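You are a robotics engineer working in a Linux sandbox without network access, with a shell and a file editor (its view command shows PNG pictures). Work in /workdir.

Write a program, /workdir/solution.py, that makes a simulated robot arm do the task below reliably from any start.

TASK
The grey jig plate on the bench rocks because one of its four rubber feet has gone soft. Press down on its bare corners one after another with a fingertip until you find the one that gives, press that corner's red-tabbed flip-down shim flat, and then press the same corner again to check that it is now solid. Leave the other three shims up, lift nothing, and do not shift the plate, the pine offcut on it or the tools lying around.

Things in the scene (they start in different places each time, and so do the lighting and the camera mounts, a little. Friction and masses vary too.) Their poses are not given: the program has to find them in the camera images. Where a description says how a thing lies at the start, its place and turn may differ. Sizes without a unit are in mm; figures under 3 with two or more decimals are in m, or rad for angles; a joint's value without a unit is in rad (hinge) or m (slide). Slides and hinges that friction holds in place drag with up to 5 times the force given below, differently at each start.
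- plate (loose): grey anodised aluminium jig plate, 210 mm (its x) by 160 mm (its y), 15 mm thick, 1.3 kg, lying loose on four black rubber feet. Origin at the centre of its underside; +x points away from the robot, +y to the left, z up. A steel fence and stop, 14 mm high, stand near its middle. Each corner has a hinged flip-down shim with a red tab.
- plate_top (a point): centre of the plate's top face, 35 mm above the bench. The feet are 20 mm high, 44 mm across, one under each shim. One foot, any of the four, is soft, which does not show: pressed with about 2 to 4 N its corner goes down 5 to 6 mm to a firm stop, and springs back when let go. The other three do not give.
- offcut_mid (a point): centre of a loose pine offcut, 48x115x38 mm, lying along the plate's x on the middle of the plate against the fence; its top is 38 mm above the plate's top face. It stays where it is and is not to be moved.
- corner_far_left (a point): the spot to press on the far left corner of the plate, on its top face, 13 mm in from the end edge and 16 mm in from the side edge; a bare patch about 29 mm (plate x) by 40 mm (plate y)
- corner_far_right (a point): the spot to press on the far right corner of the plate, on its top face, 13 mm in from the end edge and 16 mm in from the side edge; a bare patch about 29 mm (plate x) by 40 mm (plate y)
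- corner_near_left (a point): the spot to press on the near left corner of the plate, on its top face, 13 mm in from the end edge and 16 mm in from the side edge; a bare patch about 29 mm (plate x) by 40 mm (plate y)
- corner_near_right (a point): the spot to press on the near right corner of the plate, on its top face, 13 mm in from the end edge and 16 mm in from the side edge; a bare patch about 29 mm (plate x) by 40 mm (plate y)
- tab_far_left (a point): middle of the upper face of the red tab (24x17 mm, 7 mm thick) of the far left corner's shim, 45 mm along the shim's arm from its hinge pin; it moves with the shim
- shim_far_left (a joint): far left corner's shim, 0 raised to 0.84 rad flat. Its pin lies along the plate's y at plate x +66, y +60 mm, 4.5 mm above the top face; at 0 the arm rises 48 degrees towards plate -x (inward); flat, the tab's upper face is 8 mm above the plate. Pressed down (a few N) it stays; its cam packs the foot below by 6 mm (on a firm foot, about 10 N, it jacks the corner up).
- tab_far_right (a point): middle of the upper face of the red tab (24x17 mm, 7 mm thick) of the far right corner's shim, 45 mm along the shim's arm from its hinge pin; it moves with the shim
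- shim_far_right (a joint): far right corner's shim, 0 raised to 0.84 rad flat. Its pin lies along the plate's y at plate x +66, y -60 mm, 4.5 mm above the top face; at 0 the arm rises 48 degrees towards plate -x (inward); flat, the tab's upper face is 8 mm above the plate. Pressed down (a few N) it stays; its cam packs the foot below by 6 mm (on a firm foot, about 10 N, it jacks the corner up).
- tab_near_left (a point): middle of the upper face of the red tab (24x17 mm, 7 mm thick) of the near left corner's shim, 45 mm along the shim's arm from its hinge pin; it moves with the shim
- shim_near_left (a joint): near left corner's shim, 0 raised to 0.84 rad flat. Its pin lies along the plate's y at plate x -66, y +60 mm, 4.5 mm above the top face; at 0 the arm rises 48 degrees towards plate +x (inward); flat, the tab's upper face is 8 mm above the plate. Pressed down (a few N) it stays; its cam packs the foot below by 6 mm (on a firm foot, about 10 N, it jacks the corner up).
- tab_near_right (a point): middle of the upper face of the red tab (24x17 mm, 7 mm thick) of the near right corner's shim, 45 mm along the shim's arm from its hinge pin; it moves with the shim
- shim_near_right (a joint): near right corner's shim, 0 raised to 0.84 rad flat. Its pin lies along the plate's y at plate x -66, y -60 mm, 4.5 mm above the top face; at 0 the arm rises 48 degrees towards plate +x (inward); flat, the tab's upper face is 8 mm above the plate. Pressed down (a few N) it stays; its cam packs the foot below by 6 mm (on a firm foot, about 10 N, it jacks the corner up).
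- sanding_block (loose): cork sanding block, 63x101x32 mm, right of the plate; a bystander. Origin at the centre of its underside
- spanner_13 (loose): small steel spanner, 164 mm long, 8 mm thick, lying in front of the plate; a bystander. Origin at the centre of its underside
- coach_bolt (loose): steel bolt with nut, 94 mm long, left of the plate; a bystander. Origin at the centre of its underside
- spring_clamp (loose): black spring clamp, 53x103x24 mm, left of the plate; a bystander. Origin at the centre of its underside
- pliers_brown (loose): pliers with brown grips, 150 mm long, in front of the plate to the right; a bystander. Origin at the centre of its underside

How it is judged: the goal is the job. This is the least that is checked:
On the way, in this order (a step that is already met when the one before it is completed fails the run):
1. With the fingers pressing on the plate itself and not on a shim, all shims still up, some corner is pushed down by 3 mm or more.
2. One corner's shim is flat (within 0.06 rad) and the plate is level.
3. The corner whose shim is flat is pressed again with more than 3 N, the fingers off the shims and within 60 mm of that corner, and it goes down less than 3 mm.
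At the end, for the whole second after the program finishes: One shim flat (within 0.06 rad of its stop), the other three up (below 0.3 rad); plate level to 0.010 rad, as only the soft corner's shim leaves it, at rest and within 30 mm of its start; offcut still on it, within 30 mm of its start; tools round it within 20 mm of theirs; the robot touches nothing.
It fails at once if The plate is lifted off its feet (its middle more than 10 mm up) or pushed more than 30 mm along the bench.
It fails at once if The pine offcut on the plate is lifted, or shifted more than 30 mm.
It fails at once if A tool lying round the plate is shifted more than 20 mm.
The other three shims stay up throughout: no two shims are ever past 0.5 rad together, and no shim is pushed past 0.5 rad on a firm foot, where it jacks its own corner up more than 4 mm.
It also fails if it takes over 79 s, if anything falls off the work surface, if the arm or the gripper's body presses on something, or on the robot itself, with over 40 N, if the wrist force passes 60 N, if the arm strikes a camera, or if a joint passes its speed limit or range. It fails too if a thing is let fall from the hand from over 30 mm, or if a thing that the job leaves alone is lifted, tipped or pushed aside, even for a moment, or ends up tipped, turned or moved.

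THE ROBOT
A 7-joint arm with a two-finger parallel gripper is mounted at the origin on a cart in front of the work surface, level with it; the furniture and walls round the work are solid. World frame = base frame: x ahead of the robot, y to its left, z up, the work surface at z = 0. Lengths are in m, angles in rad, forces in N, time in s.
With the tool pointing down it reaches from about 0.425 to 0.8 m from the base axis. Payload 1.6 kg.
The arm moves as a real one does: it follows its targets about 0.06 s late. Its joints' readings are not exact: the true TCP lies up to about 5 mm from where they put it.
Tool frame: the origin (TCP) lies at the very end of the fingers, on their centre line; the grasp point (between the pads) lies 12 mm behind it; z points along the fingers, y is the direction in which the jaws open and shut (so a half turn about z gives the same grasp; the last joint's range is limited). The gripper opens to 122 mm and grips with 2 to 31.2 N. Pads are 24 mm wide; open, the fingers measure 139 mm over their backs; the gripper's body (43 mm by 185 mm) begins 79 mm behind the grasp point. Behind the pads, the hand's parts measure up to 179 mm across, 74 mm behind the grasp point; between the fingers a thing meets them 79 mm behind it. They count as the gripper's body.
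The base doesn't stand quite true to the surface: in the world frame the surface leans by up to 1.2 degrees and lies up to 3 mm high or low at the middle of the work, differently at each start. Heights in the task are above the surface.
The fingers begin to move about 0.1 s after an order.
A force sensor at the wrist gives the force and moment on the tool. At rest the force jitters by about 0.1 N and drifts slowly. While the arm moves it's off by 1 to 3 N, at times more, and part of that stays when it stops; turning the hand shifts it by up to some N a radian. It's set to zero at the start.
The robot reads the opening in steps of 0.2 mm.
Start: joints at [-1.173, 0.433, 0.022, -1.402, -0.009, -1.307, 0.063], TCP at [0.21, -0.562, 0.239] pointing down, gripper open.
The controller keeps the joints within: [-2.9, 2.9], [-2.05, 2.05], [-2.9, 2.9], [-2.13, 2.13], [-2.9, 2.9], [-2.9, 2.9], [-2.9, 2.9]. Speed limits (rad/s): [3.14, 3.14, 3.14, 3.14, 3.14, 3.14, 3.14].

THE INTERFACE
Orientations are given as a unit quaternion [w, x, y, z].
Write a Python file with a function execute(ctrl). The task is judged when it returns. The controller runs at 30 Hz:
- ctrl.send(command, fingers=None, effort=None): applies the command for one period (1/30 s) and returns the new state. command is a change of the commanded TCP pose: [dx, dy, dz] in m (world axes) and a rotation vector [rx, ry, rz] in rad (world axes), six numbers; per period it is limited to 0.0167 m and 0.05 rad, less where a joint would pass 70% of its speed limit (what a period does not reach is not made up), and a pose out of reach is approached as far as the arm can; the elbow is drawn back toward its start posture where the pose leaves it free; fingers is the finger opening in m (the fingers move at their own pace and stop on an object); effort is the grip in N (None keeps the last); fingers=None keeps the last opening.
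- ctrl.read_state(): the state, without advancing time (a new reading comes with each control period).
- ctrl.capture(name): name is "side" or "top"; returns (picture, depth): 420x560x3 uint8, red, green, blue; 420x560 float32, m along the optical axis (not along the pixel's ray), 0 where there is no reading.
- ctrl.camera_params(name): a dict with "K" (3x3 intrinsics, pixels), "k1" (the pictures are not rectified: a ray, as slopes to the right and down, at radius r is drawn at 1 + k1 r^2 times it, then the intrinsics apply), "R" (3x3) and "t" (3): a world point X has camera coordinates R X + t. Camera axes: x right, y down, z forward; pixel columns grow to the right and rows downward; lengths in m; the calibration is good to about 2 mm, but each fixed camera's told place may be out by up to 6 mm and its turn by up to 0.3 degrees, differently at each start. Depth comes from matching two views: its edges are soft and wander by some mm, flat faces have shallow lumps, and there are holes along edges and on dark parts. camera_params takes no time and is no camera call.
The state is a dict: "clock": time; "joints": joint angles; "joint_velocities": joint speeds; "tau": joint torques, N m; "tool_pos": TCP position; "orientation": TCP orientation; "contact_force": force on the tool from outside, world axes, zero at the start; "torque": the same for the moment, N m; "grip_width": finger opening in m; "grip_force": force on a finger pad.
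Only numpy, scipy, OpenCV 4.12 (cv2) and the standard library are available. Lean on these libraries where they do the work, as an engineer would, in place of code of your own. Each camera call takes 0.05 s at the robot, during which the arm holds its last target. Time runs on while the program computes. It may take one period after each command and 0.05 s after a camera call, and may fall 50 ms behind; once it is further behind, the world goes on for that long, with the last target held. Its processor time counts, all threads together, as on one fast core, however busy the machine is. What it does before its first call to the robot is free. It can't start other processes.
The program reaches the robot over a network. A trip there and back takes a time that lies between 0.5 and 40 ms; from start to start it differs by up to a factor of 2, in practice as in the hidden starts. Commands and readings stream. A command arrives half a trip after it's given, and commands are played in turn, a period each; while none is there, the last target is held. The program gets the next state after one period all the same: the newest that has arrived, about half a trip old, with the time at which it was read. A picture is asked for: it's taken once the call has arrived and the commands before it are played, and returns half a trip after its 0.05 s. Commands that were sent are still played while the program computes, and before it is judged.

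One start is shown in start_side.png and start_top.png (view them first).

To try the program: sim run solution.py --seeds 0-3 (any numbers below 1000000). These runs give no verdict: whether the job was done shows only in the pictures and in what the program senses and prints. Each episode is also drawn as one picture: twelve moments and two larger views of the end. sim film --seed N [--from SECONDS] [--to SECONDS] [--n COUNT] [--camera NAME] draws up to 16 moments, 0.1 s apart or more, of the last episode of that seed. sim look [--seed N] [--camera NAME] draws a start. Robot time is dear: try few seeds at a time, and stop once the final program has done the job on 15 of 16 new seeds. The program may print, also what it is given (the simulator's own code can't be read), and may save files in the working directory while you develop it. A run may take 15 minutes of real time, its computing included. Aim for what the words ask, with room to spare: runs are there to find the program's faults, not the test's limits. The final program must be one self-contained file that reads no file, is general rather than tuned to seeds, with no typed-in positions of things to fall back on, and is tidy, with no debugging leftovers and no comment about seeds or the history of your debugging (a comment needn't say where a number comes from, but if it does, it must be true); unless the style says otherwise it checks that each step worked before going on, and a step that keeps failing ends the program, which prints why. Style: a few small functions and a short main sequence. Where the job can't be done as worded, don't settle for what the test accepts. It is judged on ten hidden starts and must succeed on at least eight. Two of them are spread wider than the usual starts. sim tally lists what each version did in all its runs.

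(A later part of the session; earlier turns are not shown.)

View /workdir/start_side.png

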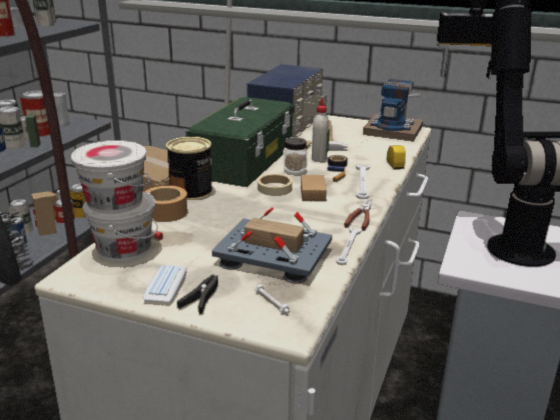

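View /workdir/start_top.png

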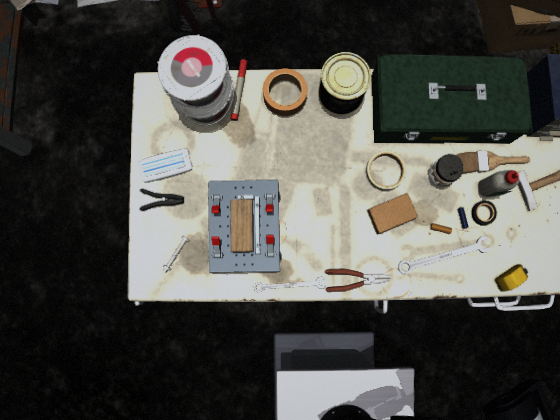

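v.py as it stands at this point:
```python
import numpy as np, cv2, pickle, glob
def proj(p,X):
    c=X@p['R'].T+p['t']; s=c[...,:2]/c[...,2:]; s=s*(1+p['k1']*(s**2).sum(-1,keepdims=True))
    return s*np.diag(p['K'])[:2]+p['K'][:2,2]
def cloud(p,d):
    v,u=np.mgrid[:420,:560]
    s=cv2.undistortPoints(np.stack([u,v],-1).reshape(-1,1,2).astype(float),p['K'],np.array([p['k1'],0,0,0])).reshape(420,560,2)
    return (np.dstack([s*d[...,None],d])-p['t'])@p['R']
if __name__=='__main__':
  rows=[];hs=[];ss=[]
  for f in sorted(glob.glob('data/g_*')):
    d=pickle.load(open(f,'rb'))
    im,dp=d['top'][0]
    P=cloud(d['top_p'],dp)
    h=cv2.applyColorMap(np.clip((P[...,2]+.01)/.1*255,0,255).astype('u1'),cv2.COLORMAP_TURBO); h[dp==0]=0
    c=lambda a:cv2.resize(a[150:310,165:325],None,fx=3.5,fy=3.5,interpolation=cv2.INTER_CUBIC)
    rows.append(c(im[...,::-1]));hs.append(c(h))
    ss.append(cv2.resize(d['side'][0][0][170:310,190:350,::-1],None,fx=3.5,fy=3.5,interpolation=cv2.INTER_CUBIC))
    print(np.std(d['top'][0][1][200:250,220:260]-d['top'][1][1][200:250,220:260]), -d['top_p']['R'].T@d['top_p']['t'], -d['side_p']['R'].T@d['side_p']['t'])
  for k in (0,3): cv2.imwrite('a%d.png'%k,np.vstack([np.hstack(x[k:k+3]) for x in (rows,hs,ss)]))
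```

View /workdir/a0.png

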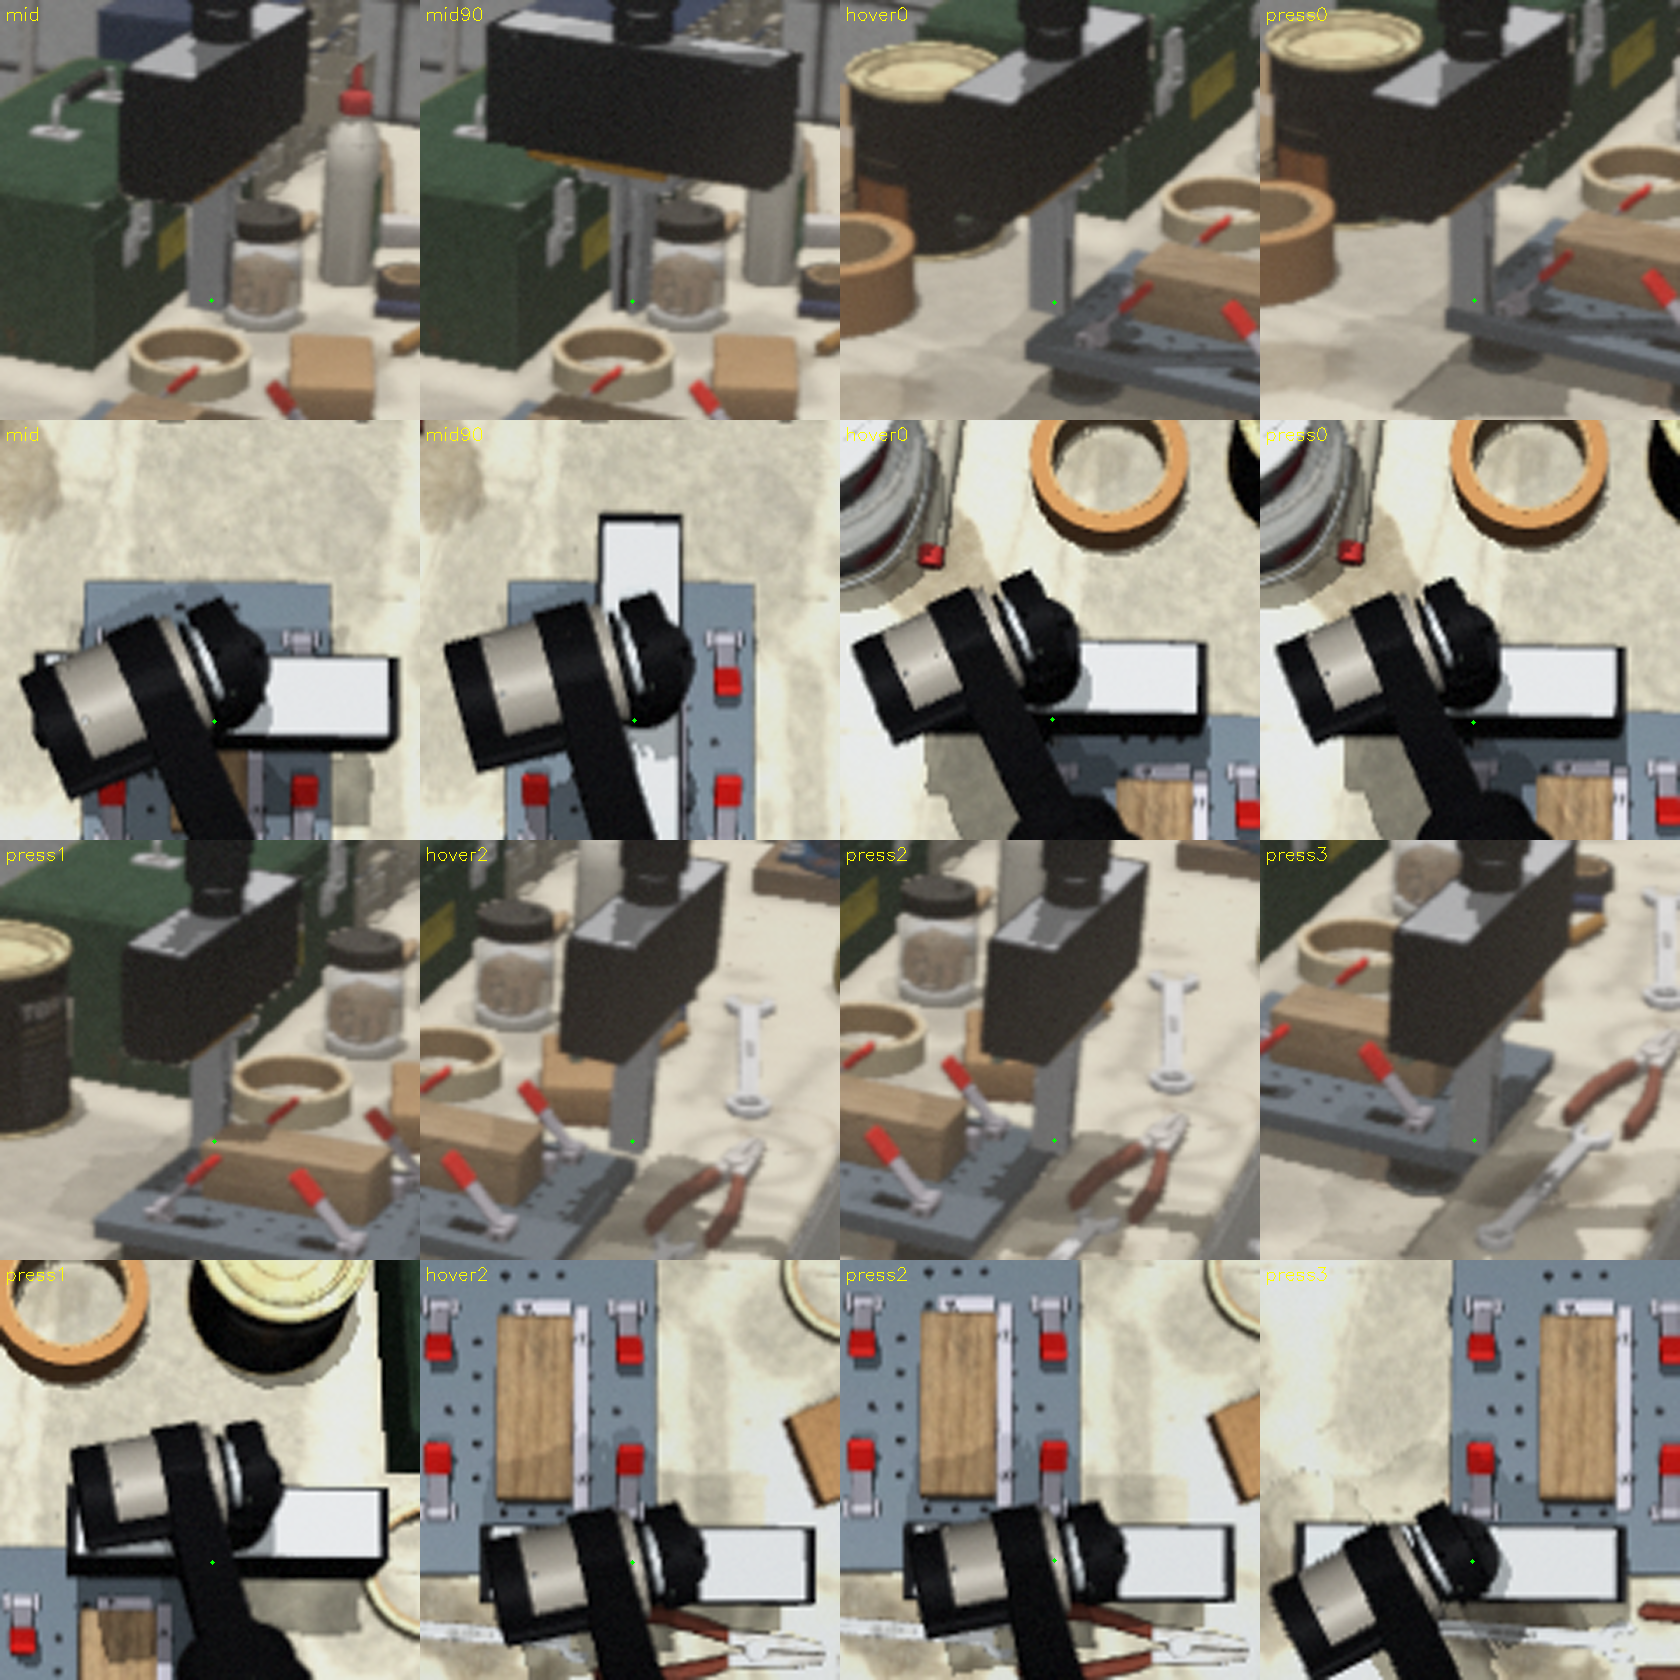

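```bash
cd /workdir; cat > h.py <<'E'
from v import *
from scipy.spatial.transform import Rotation as Rot
log,pics,m,y,pt,ps=pickle.load(open('data/ex.pkl','rb'))
out=[]
for n,s,sd,tp in pics[1:]:
    R=Rot.from_quat(np.roll(s['orientation'],-1)).as_matrix()
    L=(cloud(pt,tp[1])-s['tool_pos'])@R
    k=(abs(L[...,0])<.012)&(abs(abs(L[...,1])-.065)<.012)&(L[...,2]<-.1)&(L[...,2]>-.22)&(tp[0].min(-1)>150)
    print(n,np.median(L[k][:,2]),k.sum(), np.percentile(L[(tp[1]>0)&(np.hypot(L[...,0],L[...,1])<.08)&(L[...,2]<-.22)][:,2],50))
    gx,gy=np.meshgrid(np.arange(-50,50.1,.5),np.arange(-120,120.1,.5))
    u=proj(pt,np.stack([gx/1e3,gy/1e3,np.full_like(gx,-.163)],-1)@R.T+s['tool_pos']).astype('f4')
    w=cv2.remap(tp[0][...,::-1].copy(),u[...,0],u[...,1],cv2.INTER_LINEAR)
    g=w.min(-1)
    if n in('mid','mid90','press2'):
      for r in (370,110): print(g[r,40:160:3])
      print(g[400:460:2,100],g[20:80:2,100])
    out.append(w)
cv2.imwrite('a0.png',np.hstack(out[:8]))
E
python3 h.py
```

View /workdir/a0.png

View /workdir/pics/film_7_4.png

```text
mid -0.1655645059618122 127 -0.32657370483422604
[  4  11  62 139 203 228 229 228 228 228 229 229 228 228 227 228 228 228
 229 229 228 228 229 229 229 228 229 228 204 156 110 161 187 193 191 188
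 184 182 180 180]
[140 145 148 152 155 155 164 176 183 190 195 196 193 189 182 175 169 163
 159 155 152 150 148 145 141 135 132 128 121 113 103  92  86  82  88  99
 108 106 102 103]
[229 228 222 205 138  46  26  27  48  71 119 161 195 208 211 212 212 209
 206 203 200 196 193 190 188 186 187 187 186 184] [189 190 191 193 191 186 145 100  38   5   6   9  13  11  10  11  13  15
  15  15  14  12  13  13  12  17  28  60 100 121]
mid90 -0.16962965215736348 190 -0.32620178497874
[ 30  13  14  13  14  13  14  15  14  15  15  13  13  15  14  15  13  15
  14  15  32  83 179 219 225 226 227 227 227 227 223 184 100  54  66  35
  52  93 115 125]
[182 181 177 148  96  69 154 220 226 227 227 228 226 228 227 227 227 227
 227 227 228 228 228 227 228 227 227 227 227 227 224 209  89 116 161 177
 178 181 184 181]
[16 16 14 13 14 16 14 12 13 14 14 14 12 13 13 13 12 15 15 13 13 14 13 13
 14 14 13 12 11 13] [173 172 171 171 173 175 177 179 180 181 182 182 181 181 184 188 190 191
 192 192 183 172 137  97  53  23  23  62 132 179]
hover0 -0.16907781483151152 110 -0.32601768228359773
press0 -0.1686995969758115 116 -0.3262296253567637
hover1 -0.16169342163379108 111 -0.3280169343873036
press1 -0.16295385680236424 112 -0.32806111034731605
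hover2 -0.16447767721714177 115 -0.32738753147308636
press2 -0.16536950909776782 109 -0.3298739869333099
[103  44  64 134 221 220 221 221 220 220 221 222 221 221 220 220 221 221
 221 221 221 220 221 221 221 222 221 209 167 120 144 197 220 218 217 218
 218 218 219 219]
[113 146 150 155 163 171 177 185 187 188 186 176 163 154 150 148 146 143
 139 135 132 128 124 118 111 105  97  87  77  79  84  95 105  93  77  70
  80  78  57  44]
[222 222 209 178 139  91  55  35  35  64 107 166 201 212 217 218 218 219
 219 219 219 220 221 221 221 222 222 222 222 222] [129 130 130 130 130 129 129 129 129 128 128 128 124 119  79  41  29  18
  11   6  10  12  11  10  11  11  12  12   9   9]
hover3 -0.1698410850732759 151 -0.3272177792293674
press3 -0.16834856278829105 168 -0.3283519677577436
```

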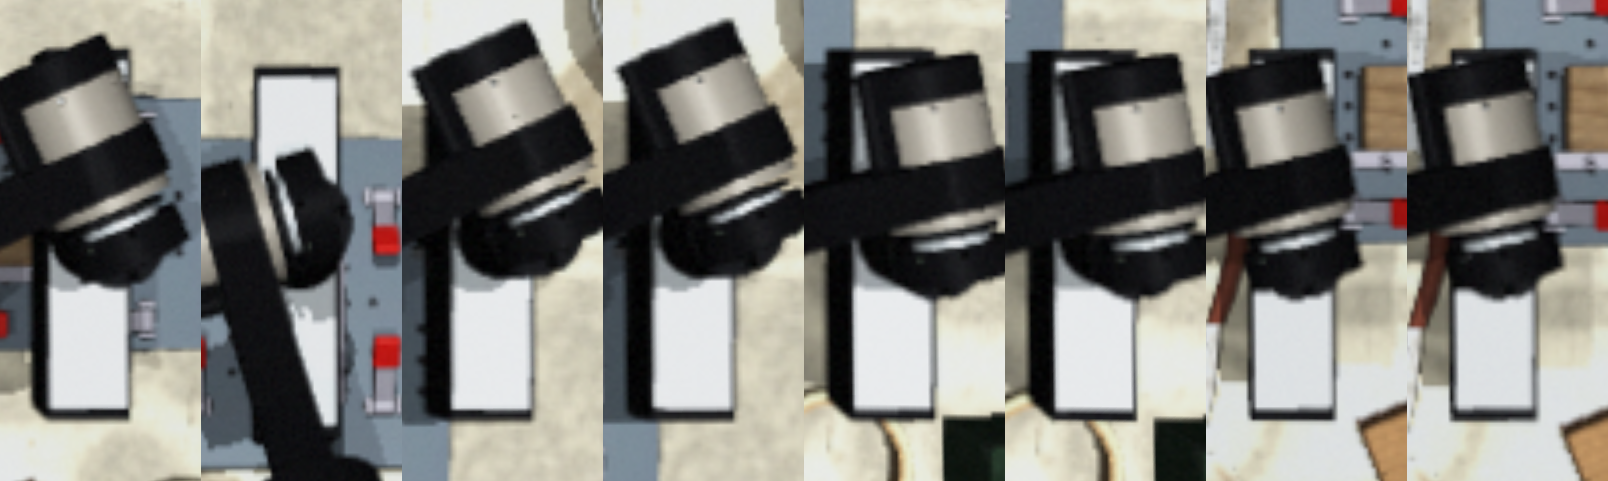

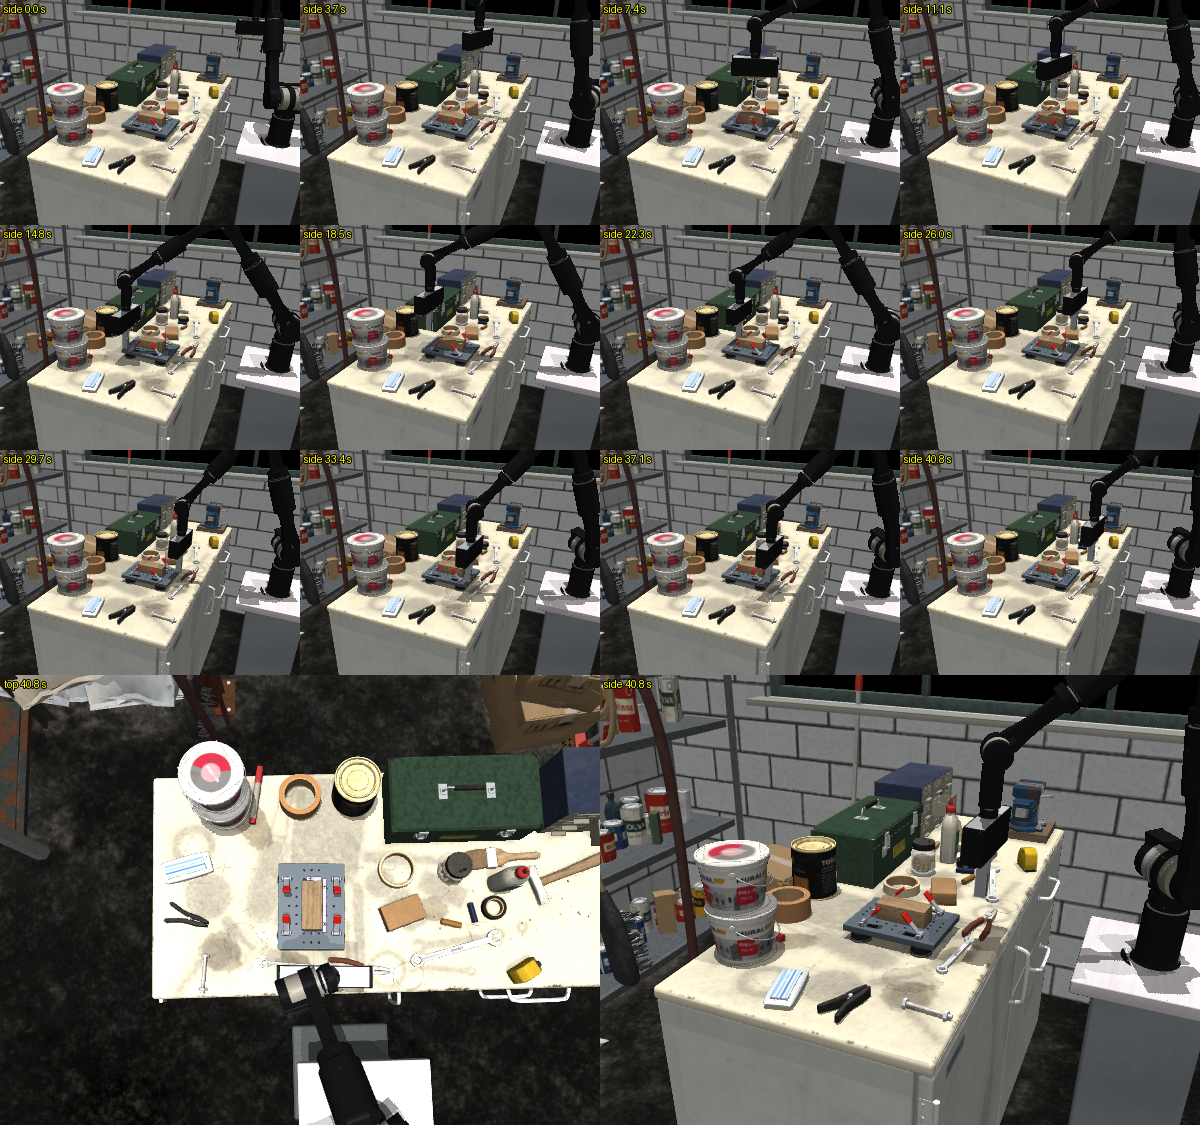

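```bash
cd /workdir; cat > solution.py <<'E'
"""Find the jig plate's soft corner by touch, press its shim flat, and check the corner again.

The plate is located from its four red tabs in the top camera. The hand is then
located in the same camera, which cancels the camera's and the arm's position errors.
All pressing is done with one edge of the closed fingertips, the hand leaning
towards the middle of the plate: that keeps it within reach and off the clutter.
"""
import itertools

import cv2
import numpy as np
from scipy.spatial.transform import Rotation

RATE = 30
TIME_LIMIT = 79.0

# Plate frame used here: origin at the centre of the top face. Lengths in m.
PLATE_HEIGHT = 0.035
CORNERS = {"near right": (-1, -1), "near left": (-1, 1), "far left": (1, 1), "far right": (1, -1)}
SPOT_X, SPOT_Y = 0.092, 0.064
PIN_X, PIN_Y, PIN_Z = 0.066, 0.060, 0.0045
SHIM_RAISED = 0.84          # rad above the plate
TAB_RADIUS = 0.045
TAB_HALF_THICKNESS = 0.0035
TAB_FLAT_Z = 0.008
TRAVEL_Z = 0.075            # clear of the raised tabs and the offcut

# The hand.
FINGER_HALF_WIDTH = 0.012
LID_HEIGHT = 0.166          # white top face of the gripper's body, above the TCP
LID_WIDTH_MM, LID_HALF_LENGTH_MM = 40, 87
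LEAN = 0.25                 # rad

# Pressing.
PRESS_SPEED = 0.010
HEIGHT_MARGIN = 0.018       # a press starts this far above the expected contact
TOUCH_FORCE = 1.5
CORNER_FORCES = (10.0, 14.0)    # first try, second try
SHIM_FORCES = (15.0, 22.0)
SOFT_SINK = 0.003
SOLID_SINK = 0.0015


class Failure(Exception):
    """A step did not work; the message says why."""


class Arm:
    """Keeps track of the commanded TCP pose, as the controller only takes increments."""

    def __init__(self, ctrl):
        self.ctrl = ctrl
        self.pos, self.rot = self.measured()

    def measured(self):
        state = self.ctrl.read_state()
        return np.array(state["tool_pos"]), Rotation.from_quat(np.roll(state["orientation"], -1))

    def step(self, pos, rot):
        command = np.r_[pos - self.pos, (rot * self.rot.inv()).as_rotvec()]
        self.pos, self.rot = pos, rot
        return self.ctrl.send(command, fingers=0.0, effort=30.0)

    def hold(self, seconds):
        return [self.step(self.pos, self.rot) for _ in range(round(seconds * RATE))]

    def move(self, pos, rot, speed=0.25, turn_speed=0.7):
        """Move smoothly, sweeping round the base so that long moves stay within reach."""
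        start, end = (np.array([np.hypot(x, y), np.arctan2(y, x), z]) for x, y, z in (self.pos, pos))
        start_rot, turn = self.rot, (rot * self.rot.inv()).as_rotvec()
        duration = 0.3 + max(np.linalg.norm(pos - self.pos) / speed, np.linalg.norm(turn) / turn_speed)
        for u in np.linspace(0, 1, round(duration * RATE) + 1)[1:]:
            u = u * u * (3 - 2 * u)
            radius, azimuth, z = start + u * (end - start)
            self.step(np.array([radius * np.cos(azimuth), radius * np.sin(azimuth), z]),
                      Rotation.from_rotvec(u * turn) * start_rot)

    def reach(self, pos, rot):
        """Move, let the arm settle and check that it has arrived."""
        for _ in range(3):
            self.move(pos, rot)
            self.hold(0.3)
            if np.linalg.norm(self.measured()[0] - pos) < 0.005:
                return
            self.hold(0.3)
            self.pos, self.rot = self.measured()
        raise Failure(f"the arm cannot reach {np.round(pos, 3)}")

    def rise(self, z):
        self.move(np.r_[self.pos[:2], max(z, self.pos[2])], self.rot)


class Plate:
    """The plate's pose as the camera sees it, and the arm's offset from the camera's view."""

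    def __init__(self, centre, yaw):
        self.centre = np.r_[centre, PLATE_HEIGHT]
        self.rot = Rotation.from_euler("z", yaw)
        self.arm_offset = np.zeros(3)

    def seen(self, point):
        return self.centre + self.rot.apply(point)

    def hand_pose(self, point, end=0):
        """TCP pose that puts the fingertips' inner edge on a point at the plate's far (+1)
        or near (-1) end; for end 0, the upright hand with its TCP on the point."""
        rot = self.rot * Rotation.from_euler("xy", [np.pi, -end * LEAN])
        return self.seen(point) + self.arm_offset + rot.apply([end * FINGER_HALF_WIDTH, 0, 0]), rot


# ---------------------------------------------------------------- seeing

def distortion(cam):
    return np.array([cam["k1"], 0.0, 0.0, 0.0])


def project(cam, points):
    rvec = cv2.Rodrigues(cam["R"])[0]
    return cv2.projectPoints(points.reshape(-1, 3), rvec, cam["t"], cam["K"], distortion(cam))[0][:, 0]


def red_patches(ctrl, height):
    """World xy of the tab-sized red patches in a new top picture, taken to lie at a given height."""
    cam = ctrl.camera_params("top")
    picture = ctrl.capture("top")[0].astype(np.float32)
    redness = picture[..., 0] - picture[..., 1:].max(axis=2)
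    mask = (redness > 30) & (redness > 0.5 * picture[..., 0])
    _, _, stats, centroids = cv2.connectedComponentsWithStats(mask.astype(np.uint8))
    area = stats[:, cv2.CC_STAT_AREA]
    pixels = centroids[(area > 20) & (area < 150)]
    if not len(pixels):
        return np.empty((0, 2))
    slopes = cv2.undistortPoints(pixels[:, None], cam["K"], distortion(cam))[:, 0]
    rays = np.c_[slopes, np.ones(len(slopes))] @ cam["R"]
    eye = -cam["R"].T @ cam["t"]
    return (eye + rays * (height - eye[2]) / rays[:, 2:])[:, :2]


def shim_point(corner, angle, above_axis=0.0):
    """Middle of a tab in the plate frame, with its arm at an angle above the plate."""
    end, side = CORNERS[corner]
    return np.array([end * (PIN_X - TAB_RADIUS * np.cos(angle) + above_axis * np.sin(angle)),
                     side * PIN_Y,
                     PIN_Z + TAB_RADIUS * np.sin(angle) + above_axis * np.cos(angle)])


def find_plate(ctrl):
    """Fit the rectangle of the four raised tabs to the red patches (xy as complex numbers)."""
    tabs = np.array([shim_point(corner, SHIM_RAISED) for corner in CORNERS])
    model = tabs[:, :2] @ [1, 1j]
    for _ in range(3):
        patches = red_patches(ctrl, PLATE_HEIGHT + tabs[0, 2]) @ [1, 1j]
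        if len(patches) < 4:
            continue
        sets = np.array(list(itertools.permutations(patches, 4)))
        centres = sets.mean(axis=1)
        sets -= centres[:, None]
        yaws = np.angle(sets @ model.conj())
        misfit = np.abs(sets - np.exp(1j * yaws)[:, None] * model).max(axis=1)
        misfit[np.abs(yaws) > np.pi / 2] = np.inf
        best = misfit.argmin()
        if misfit[best] < 0.005:
            return Plate([centres[best].real, centres[best].imag], yaws[best])
    raise Failure("the plate's four raised tabs are not in view")


def hand_in_picture(arm):
    """Match the right-hand end of the gripper's white lid, with its black rim, in the top picture.
    Returns the match score and where the hand appears relative to where the arm reports it."""
    length, rim, search = 30, 2, 20     # mm, which are also the pixels of the rectified view
    template = np.zeros((length + rim, LID_WIDTH_MM + 2 * rim), np.float32)
    template[:length, rim:-rim] = 1
    template = cv2.GaussianBlur(template, (0, 0), 0.8)
    rows, cols = np.mgrid[-search:template.shape[0] + search, -search:template.shape[1] + search] + 0.5
    grid = np.dstack([cols - template.shape[1] / 2, rows + LID_HALF_LENGTH_MM - length,
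                      np.full(rows.shape, -1000 * LID_HEIGHT)]) / 1000
    picture = arm.ctrl.capture("top")[0].min(axis=2).astype(np.float32)
    pos, rot = arm.measured()
    pixels = project(arm.ctrl.camera_params("top"), pos + rot.apply(grid.reshape(-1, 3)))
    view = cv2.remap(picture, pixels.reshape(*rows.shape, 2).astype(np.float32), None, cv2.INTER_LINEAR)
    _, score, _, (col, row) = cv2.minMaxLoc(cv2.matchTemplate(view, template, cv2.TM_CCOEFF_NORMED))
    return score, rot.apply([col - search, row - search, 0]) / 1000


def calibrate_hand(arm, plate):
    """Set the plate's arm offset from two views of the hand over the plate that agree."""
    shifts = []
    for x, y in ((0.0, 0.0), (0.0, -0.04), (0.04, -0.04), (0.04, 0.04)):
        arm.reach(*plate.hand_pose([x, y, TRAVEL_Z]))
        score, shift = hand_in_picture(arm)
        if score < 0.6:
            continue
        for earlier in shifts:
            if np.linalg.norm(shift - earlier) < 0.004:
                plate.arm_offset[:2] = -(shift + earlier)[:2] / 2
                return
        shifts.append(shift)
    raise Failure("the hand cannot be located in the top picture")


def check_tabs(ctrl, plate, soft):
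    """Check in the top picture that only the soft corner's tab has gone down."""
    for corner in CORNERS:
        tab = plate.seen(shim_point(corner, 0.0 if corner == soft else SHIM_RAISED))
        if not any((np.linalg.norm(red_patches(ctrl, tab[2]) - tab[:2], axis=1) < 0.006).any()
                   for _ in range(2)):
            raise Failure(f"the {corner} tab is not seen where it should be")


# ---------------------------------------------------------------- pressing

def press(arm, plate, end, path, force):
    """Follow a falling path of plate points until the upward force is reached, then lift off.
    Returns the fingertip's heights over the nominal plate top at first touch and at the end."""
    if arm.ctrl.read_state()["clock"] + len(path) / RATE + 6 > TIME_LIMIT:
        raise Failure("out of time")
    arm.move(*plate.hand_pose(np.r_[path[0][:2], TRAVEL_Z], end))
    arm.hold(0.1)
    arm.reach(*plate.hand_pose(path[0], end))
    zero = np.median([state["contact_force"] for state in arm.hold(0.2)], axis=0)
    datum = plate.hand_pose([0, 0, 0], end)[0][2]
    touch = arm.measured()[0][2]
    for point in path:
        state = arm.step(*plate.hand_pose(point, end))
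        load = state["contact_force"] - zero
        if load[2] < TOUCH_FORCE:
            touch = state["tool_pos"][2]
        if load[2] > force or np.linalg.norm(load[:2]) > force:
            break
    bottom = arm.hold(0.4)[-1]["tool_pos"][2]
    arm.rise(datum + TRAVEL_Z)
    if load[2] <= force:
        raise Failure(f"a press met no firm stop (force {np.round(load, 1)} N)")
    return touch - datum, bottom - datum


def falling(top, bottom):
    return np.arange(top, bottom, -PRESS_SPEED / RATE)


def press_corner(arm, plate, corner, force):
    """Press a bare corner; returns its unloaded height and how far it went down."""
    end, side = CORNERS[corner]
    path = [[end * SPOT_X, side * SPOT_Y, z] for z in falling(HEIGHT_MARGIN, -HEIGHT_MARGIN - 0.006)]
    touch, bottom = press(arm, plate, end, path, force)
    print(f"{corner} corner: at {touch * 1000:+.1f} mm, went down {(touch - bottom) * 1000:.1f} mm")
    return touch, touch - bottom


def find_soft_corner(arm, plate):
    """Press the corners in turn until one gives; returns it and its unloaded height."""
    for force in CORNER_FORCES:
        for corner in CORNERS:
            level, sink = press_corner(arm, plate, corner, force)
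            if sink > SOFT_SINK:
                return corner, level
    raise Failure("no corner gives")


def press_shim(arm, plate, corner, level, force):
    """Push a tab down along its arc to a firm stop; returns whether it ended at the flat height."""
    arc = np.array([shim_point(corner, a, TAB_HALF_THICKNESS) for a in np.linspace(0, SHIM_RAISED, 30)])
    path = [[np.interp(z, arc[:, 2], arc[:, 0]), arc[0, 1], z + level]
            for z in falling(arc[-1, 2] + HEIGHT_MARGIN, TAB_FLAT_Z - HEIGHT_MARGIN)]
    height = press(arm, plate, CORNERS[corner][0], path, force)[1] - level
    print(f"{corner} shim: tab stopped {height * 1000:.1f} mm above the plate")
    return abs(height - TAB_FLAT_Z) < 0.003


def pack_corner(arm, plate, corner, level):
    """Press the shim flat and check that its corner has become solid."""
    for force in SHIM_FORCES:
        if (press_shim(arm, plate, corner, level, force)
                and press_corner(arm, plate, corner, CORNER_FORCES[0])[1] < SOLID_SINK):
            return
    raise Failure(f"the {corner} shim does not lie flat and make its corner solid")


def execute(ctrl):
    arm = Arm(ctrl)
    cruise_z = arm.pos[2] - PLATE_HEIGHT
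    try:
        plate = find_plate(ctrl)
        arm.move(*plate.hand_pose([0, 0, cruise_z]))
        calibrate_hand(arm, plate)
        soft, level = find_soft_corner(arm, plate)
        pack_corner(arm, plate, soft, level)
        arm.rise(PLATE_HEIGHT + cruise_z)
        clear_of_view = Rotation.from_euler("z", -0.5).apply(plate.seen([0, 0, cruise_z]))
        arm.move(clear_of_view, plate.hand_pose([0, 0, 0])[1])
        arm.hold(0.3)
        check_tabs(ctrl, plate, soft)
        print(f"Done: the {soft} corner was soft; its shim is flat and it is now solid.")
    except Failure as reason:
        print(f"Stopped: {reason}")
E
cat > dev.py <<'E'
src=open('solution.py').read()
src+='''
import pickle
_ex=execute; _h=hand_in_picture; _p=press
LOG=[];PICS=[];TAG=[0]
def hand_in_picture(arm):
    r=_h(arm); print('hand',round(r[0],2),(r[1]*1e3).round(1)); return r
def press(arm,plate,*a):
    TAG[0]+=1
    if TAG[0]==1: print('plate',plate.centre.round(3),plate.rot.as_rotvec()[2].round(2))
    return _p(arm,plate,*a)
_r=Arm.rise
def rise(self,z):
    PICS.append((TAG[0],self.ctrl.read_state(),self.ctrl.capture('side')[0])); _r(self,z)
Arm.rise=rise
_s=Arm.step
def step(self,p,r):
    s=_s(self,p,r); LOG.append((TAG[0],p,s)); return s
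Arm.step=step
def execute(ctrl):
    _ex(ctrl)
    k='%d'%(abs(ctrl.camera_params('top')['t'][0])*1e5); print('id',k)
    pickle.dump((LOG,PICS,ctrl.camera_params('side'),ctrl.capture('top')[0],ctrl.capture('side')[0]),open('data/r_%s.pkl'%k,'wb'))
'''
open('logged.py','w').write(src)
E
python3 dev.py; sim run logged.py --seeds 2,4
```

```text
seed 2: ran (10.12 s)
  peaks (forces smoothed over 0.04 s; joint_speed as a share of its limit): {'wrist_N': 1.87, 'joint_speed': 0.19}
  printed:
    hand 0.57 [4.9 1.4 0. ]
    hand 0.53 [ 5.1 -0.6  0. ]
    hand 0.51 [4.8 2.4 0. ]
    hand 0.48 [4.8 2.4 0. ]
    Stopped: the hand cannot be located in the top picture
    id 16897
seed 4: ran (44.61 s)
  peaks (forces smoothed over 0.04 s; joint_speed as a share of its limit): {'wrist_N': 17.17, 'joint_speed': 0.29}
  printed:
    hand 0.94 [-5.9  2.2  0. ]
    hand 0.93 [-5.8  5.2 -0. ]
    plate [0.518 0.117 0.035] -0.04
    near right corner: at +2.4 mm, went down 0.5 mm
    near left corner: at +1.9 mm, went down 0.6 mm
    far left corner: at -1.1 mm, went down 0.6 mm
    far right corner: at -0.8 mm, went down 6.5 mm
    far right shim: tab stopped 7.8 mm above the plate
    far right corner: at -0.8 mm, went down 1.1 mm
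    Done: the far right corner was soft; its shim is flat and it is now solid.
    id 16094
seed 2 drawn, picture: /workdir/pics/film_9_2.png
seed 4 drawn, picture: /workdir/pics/film_9_4.png
2 run
```

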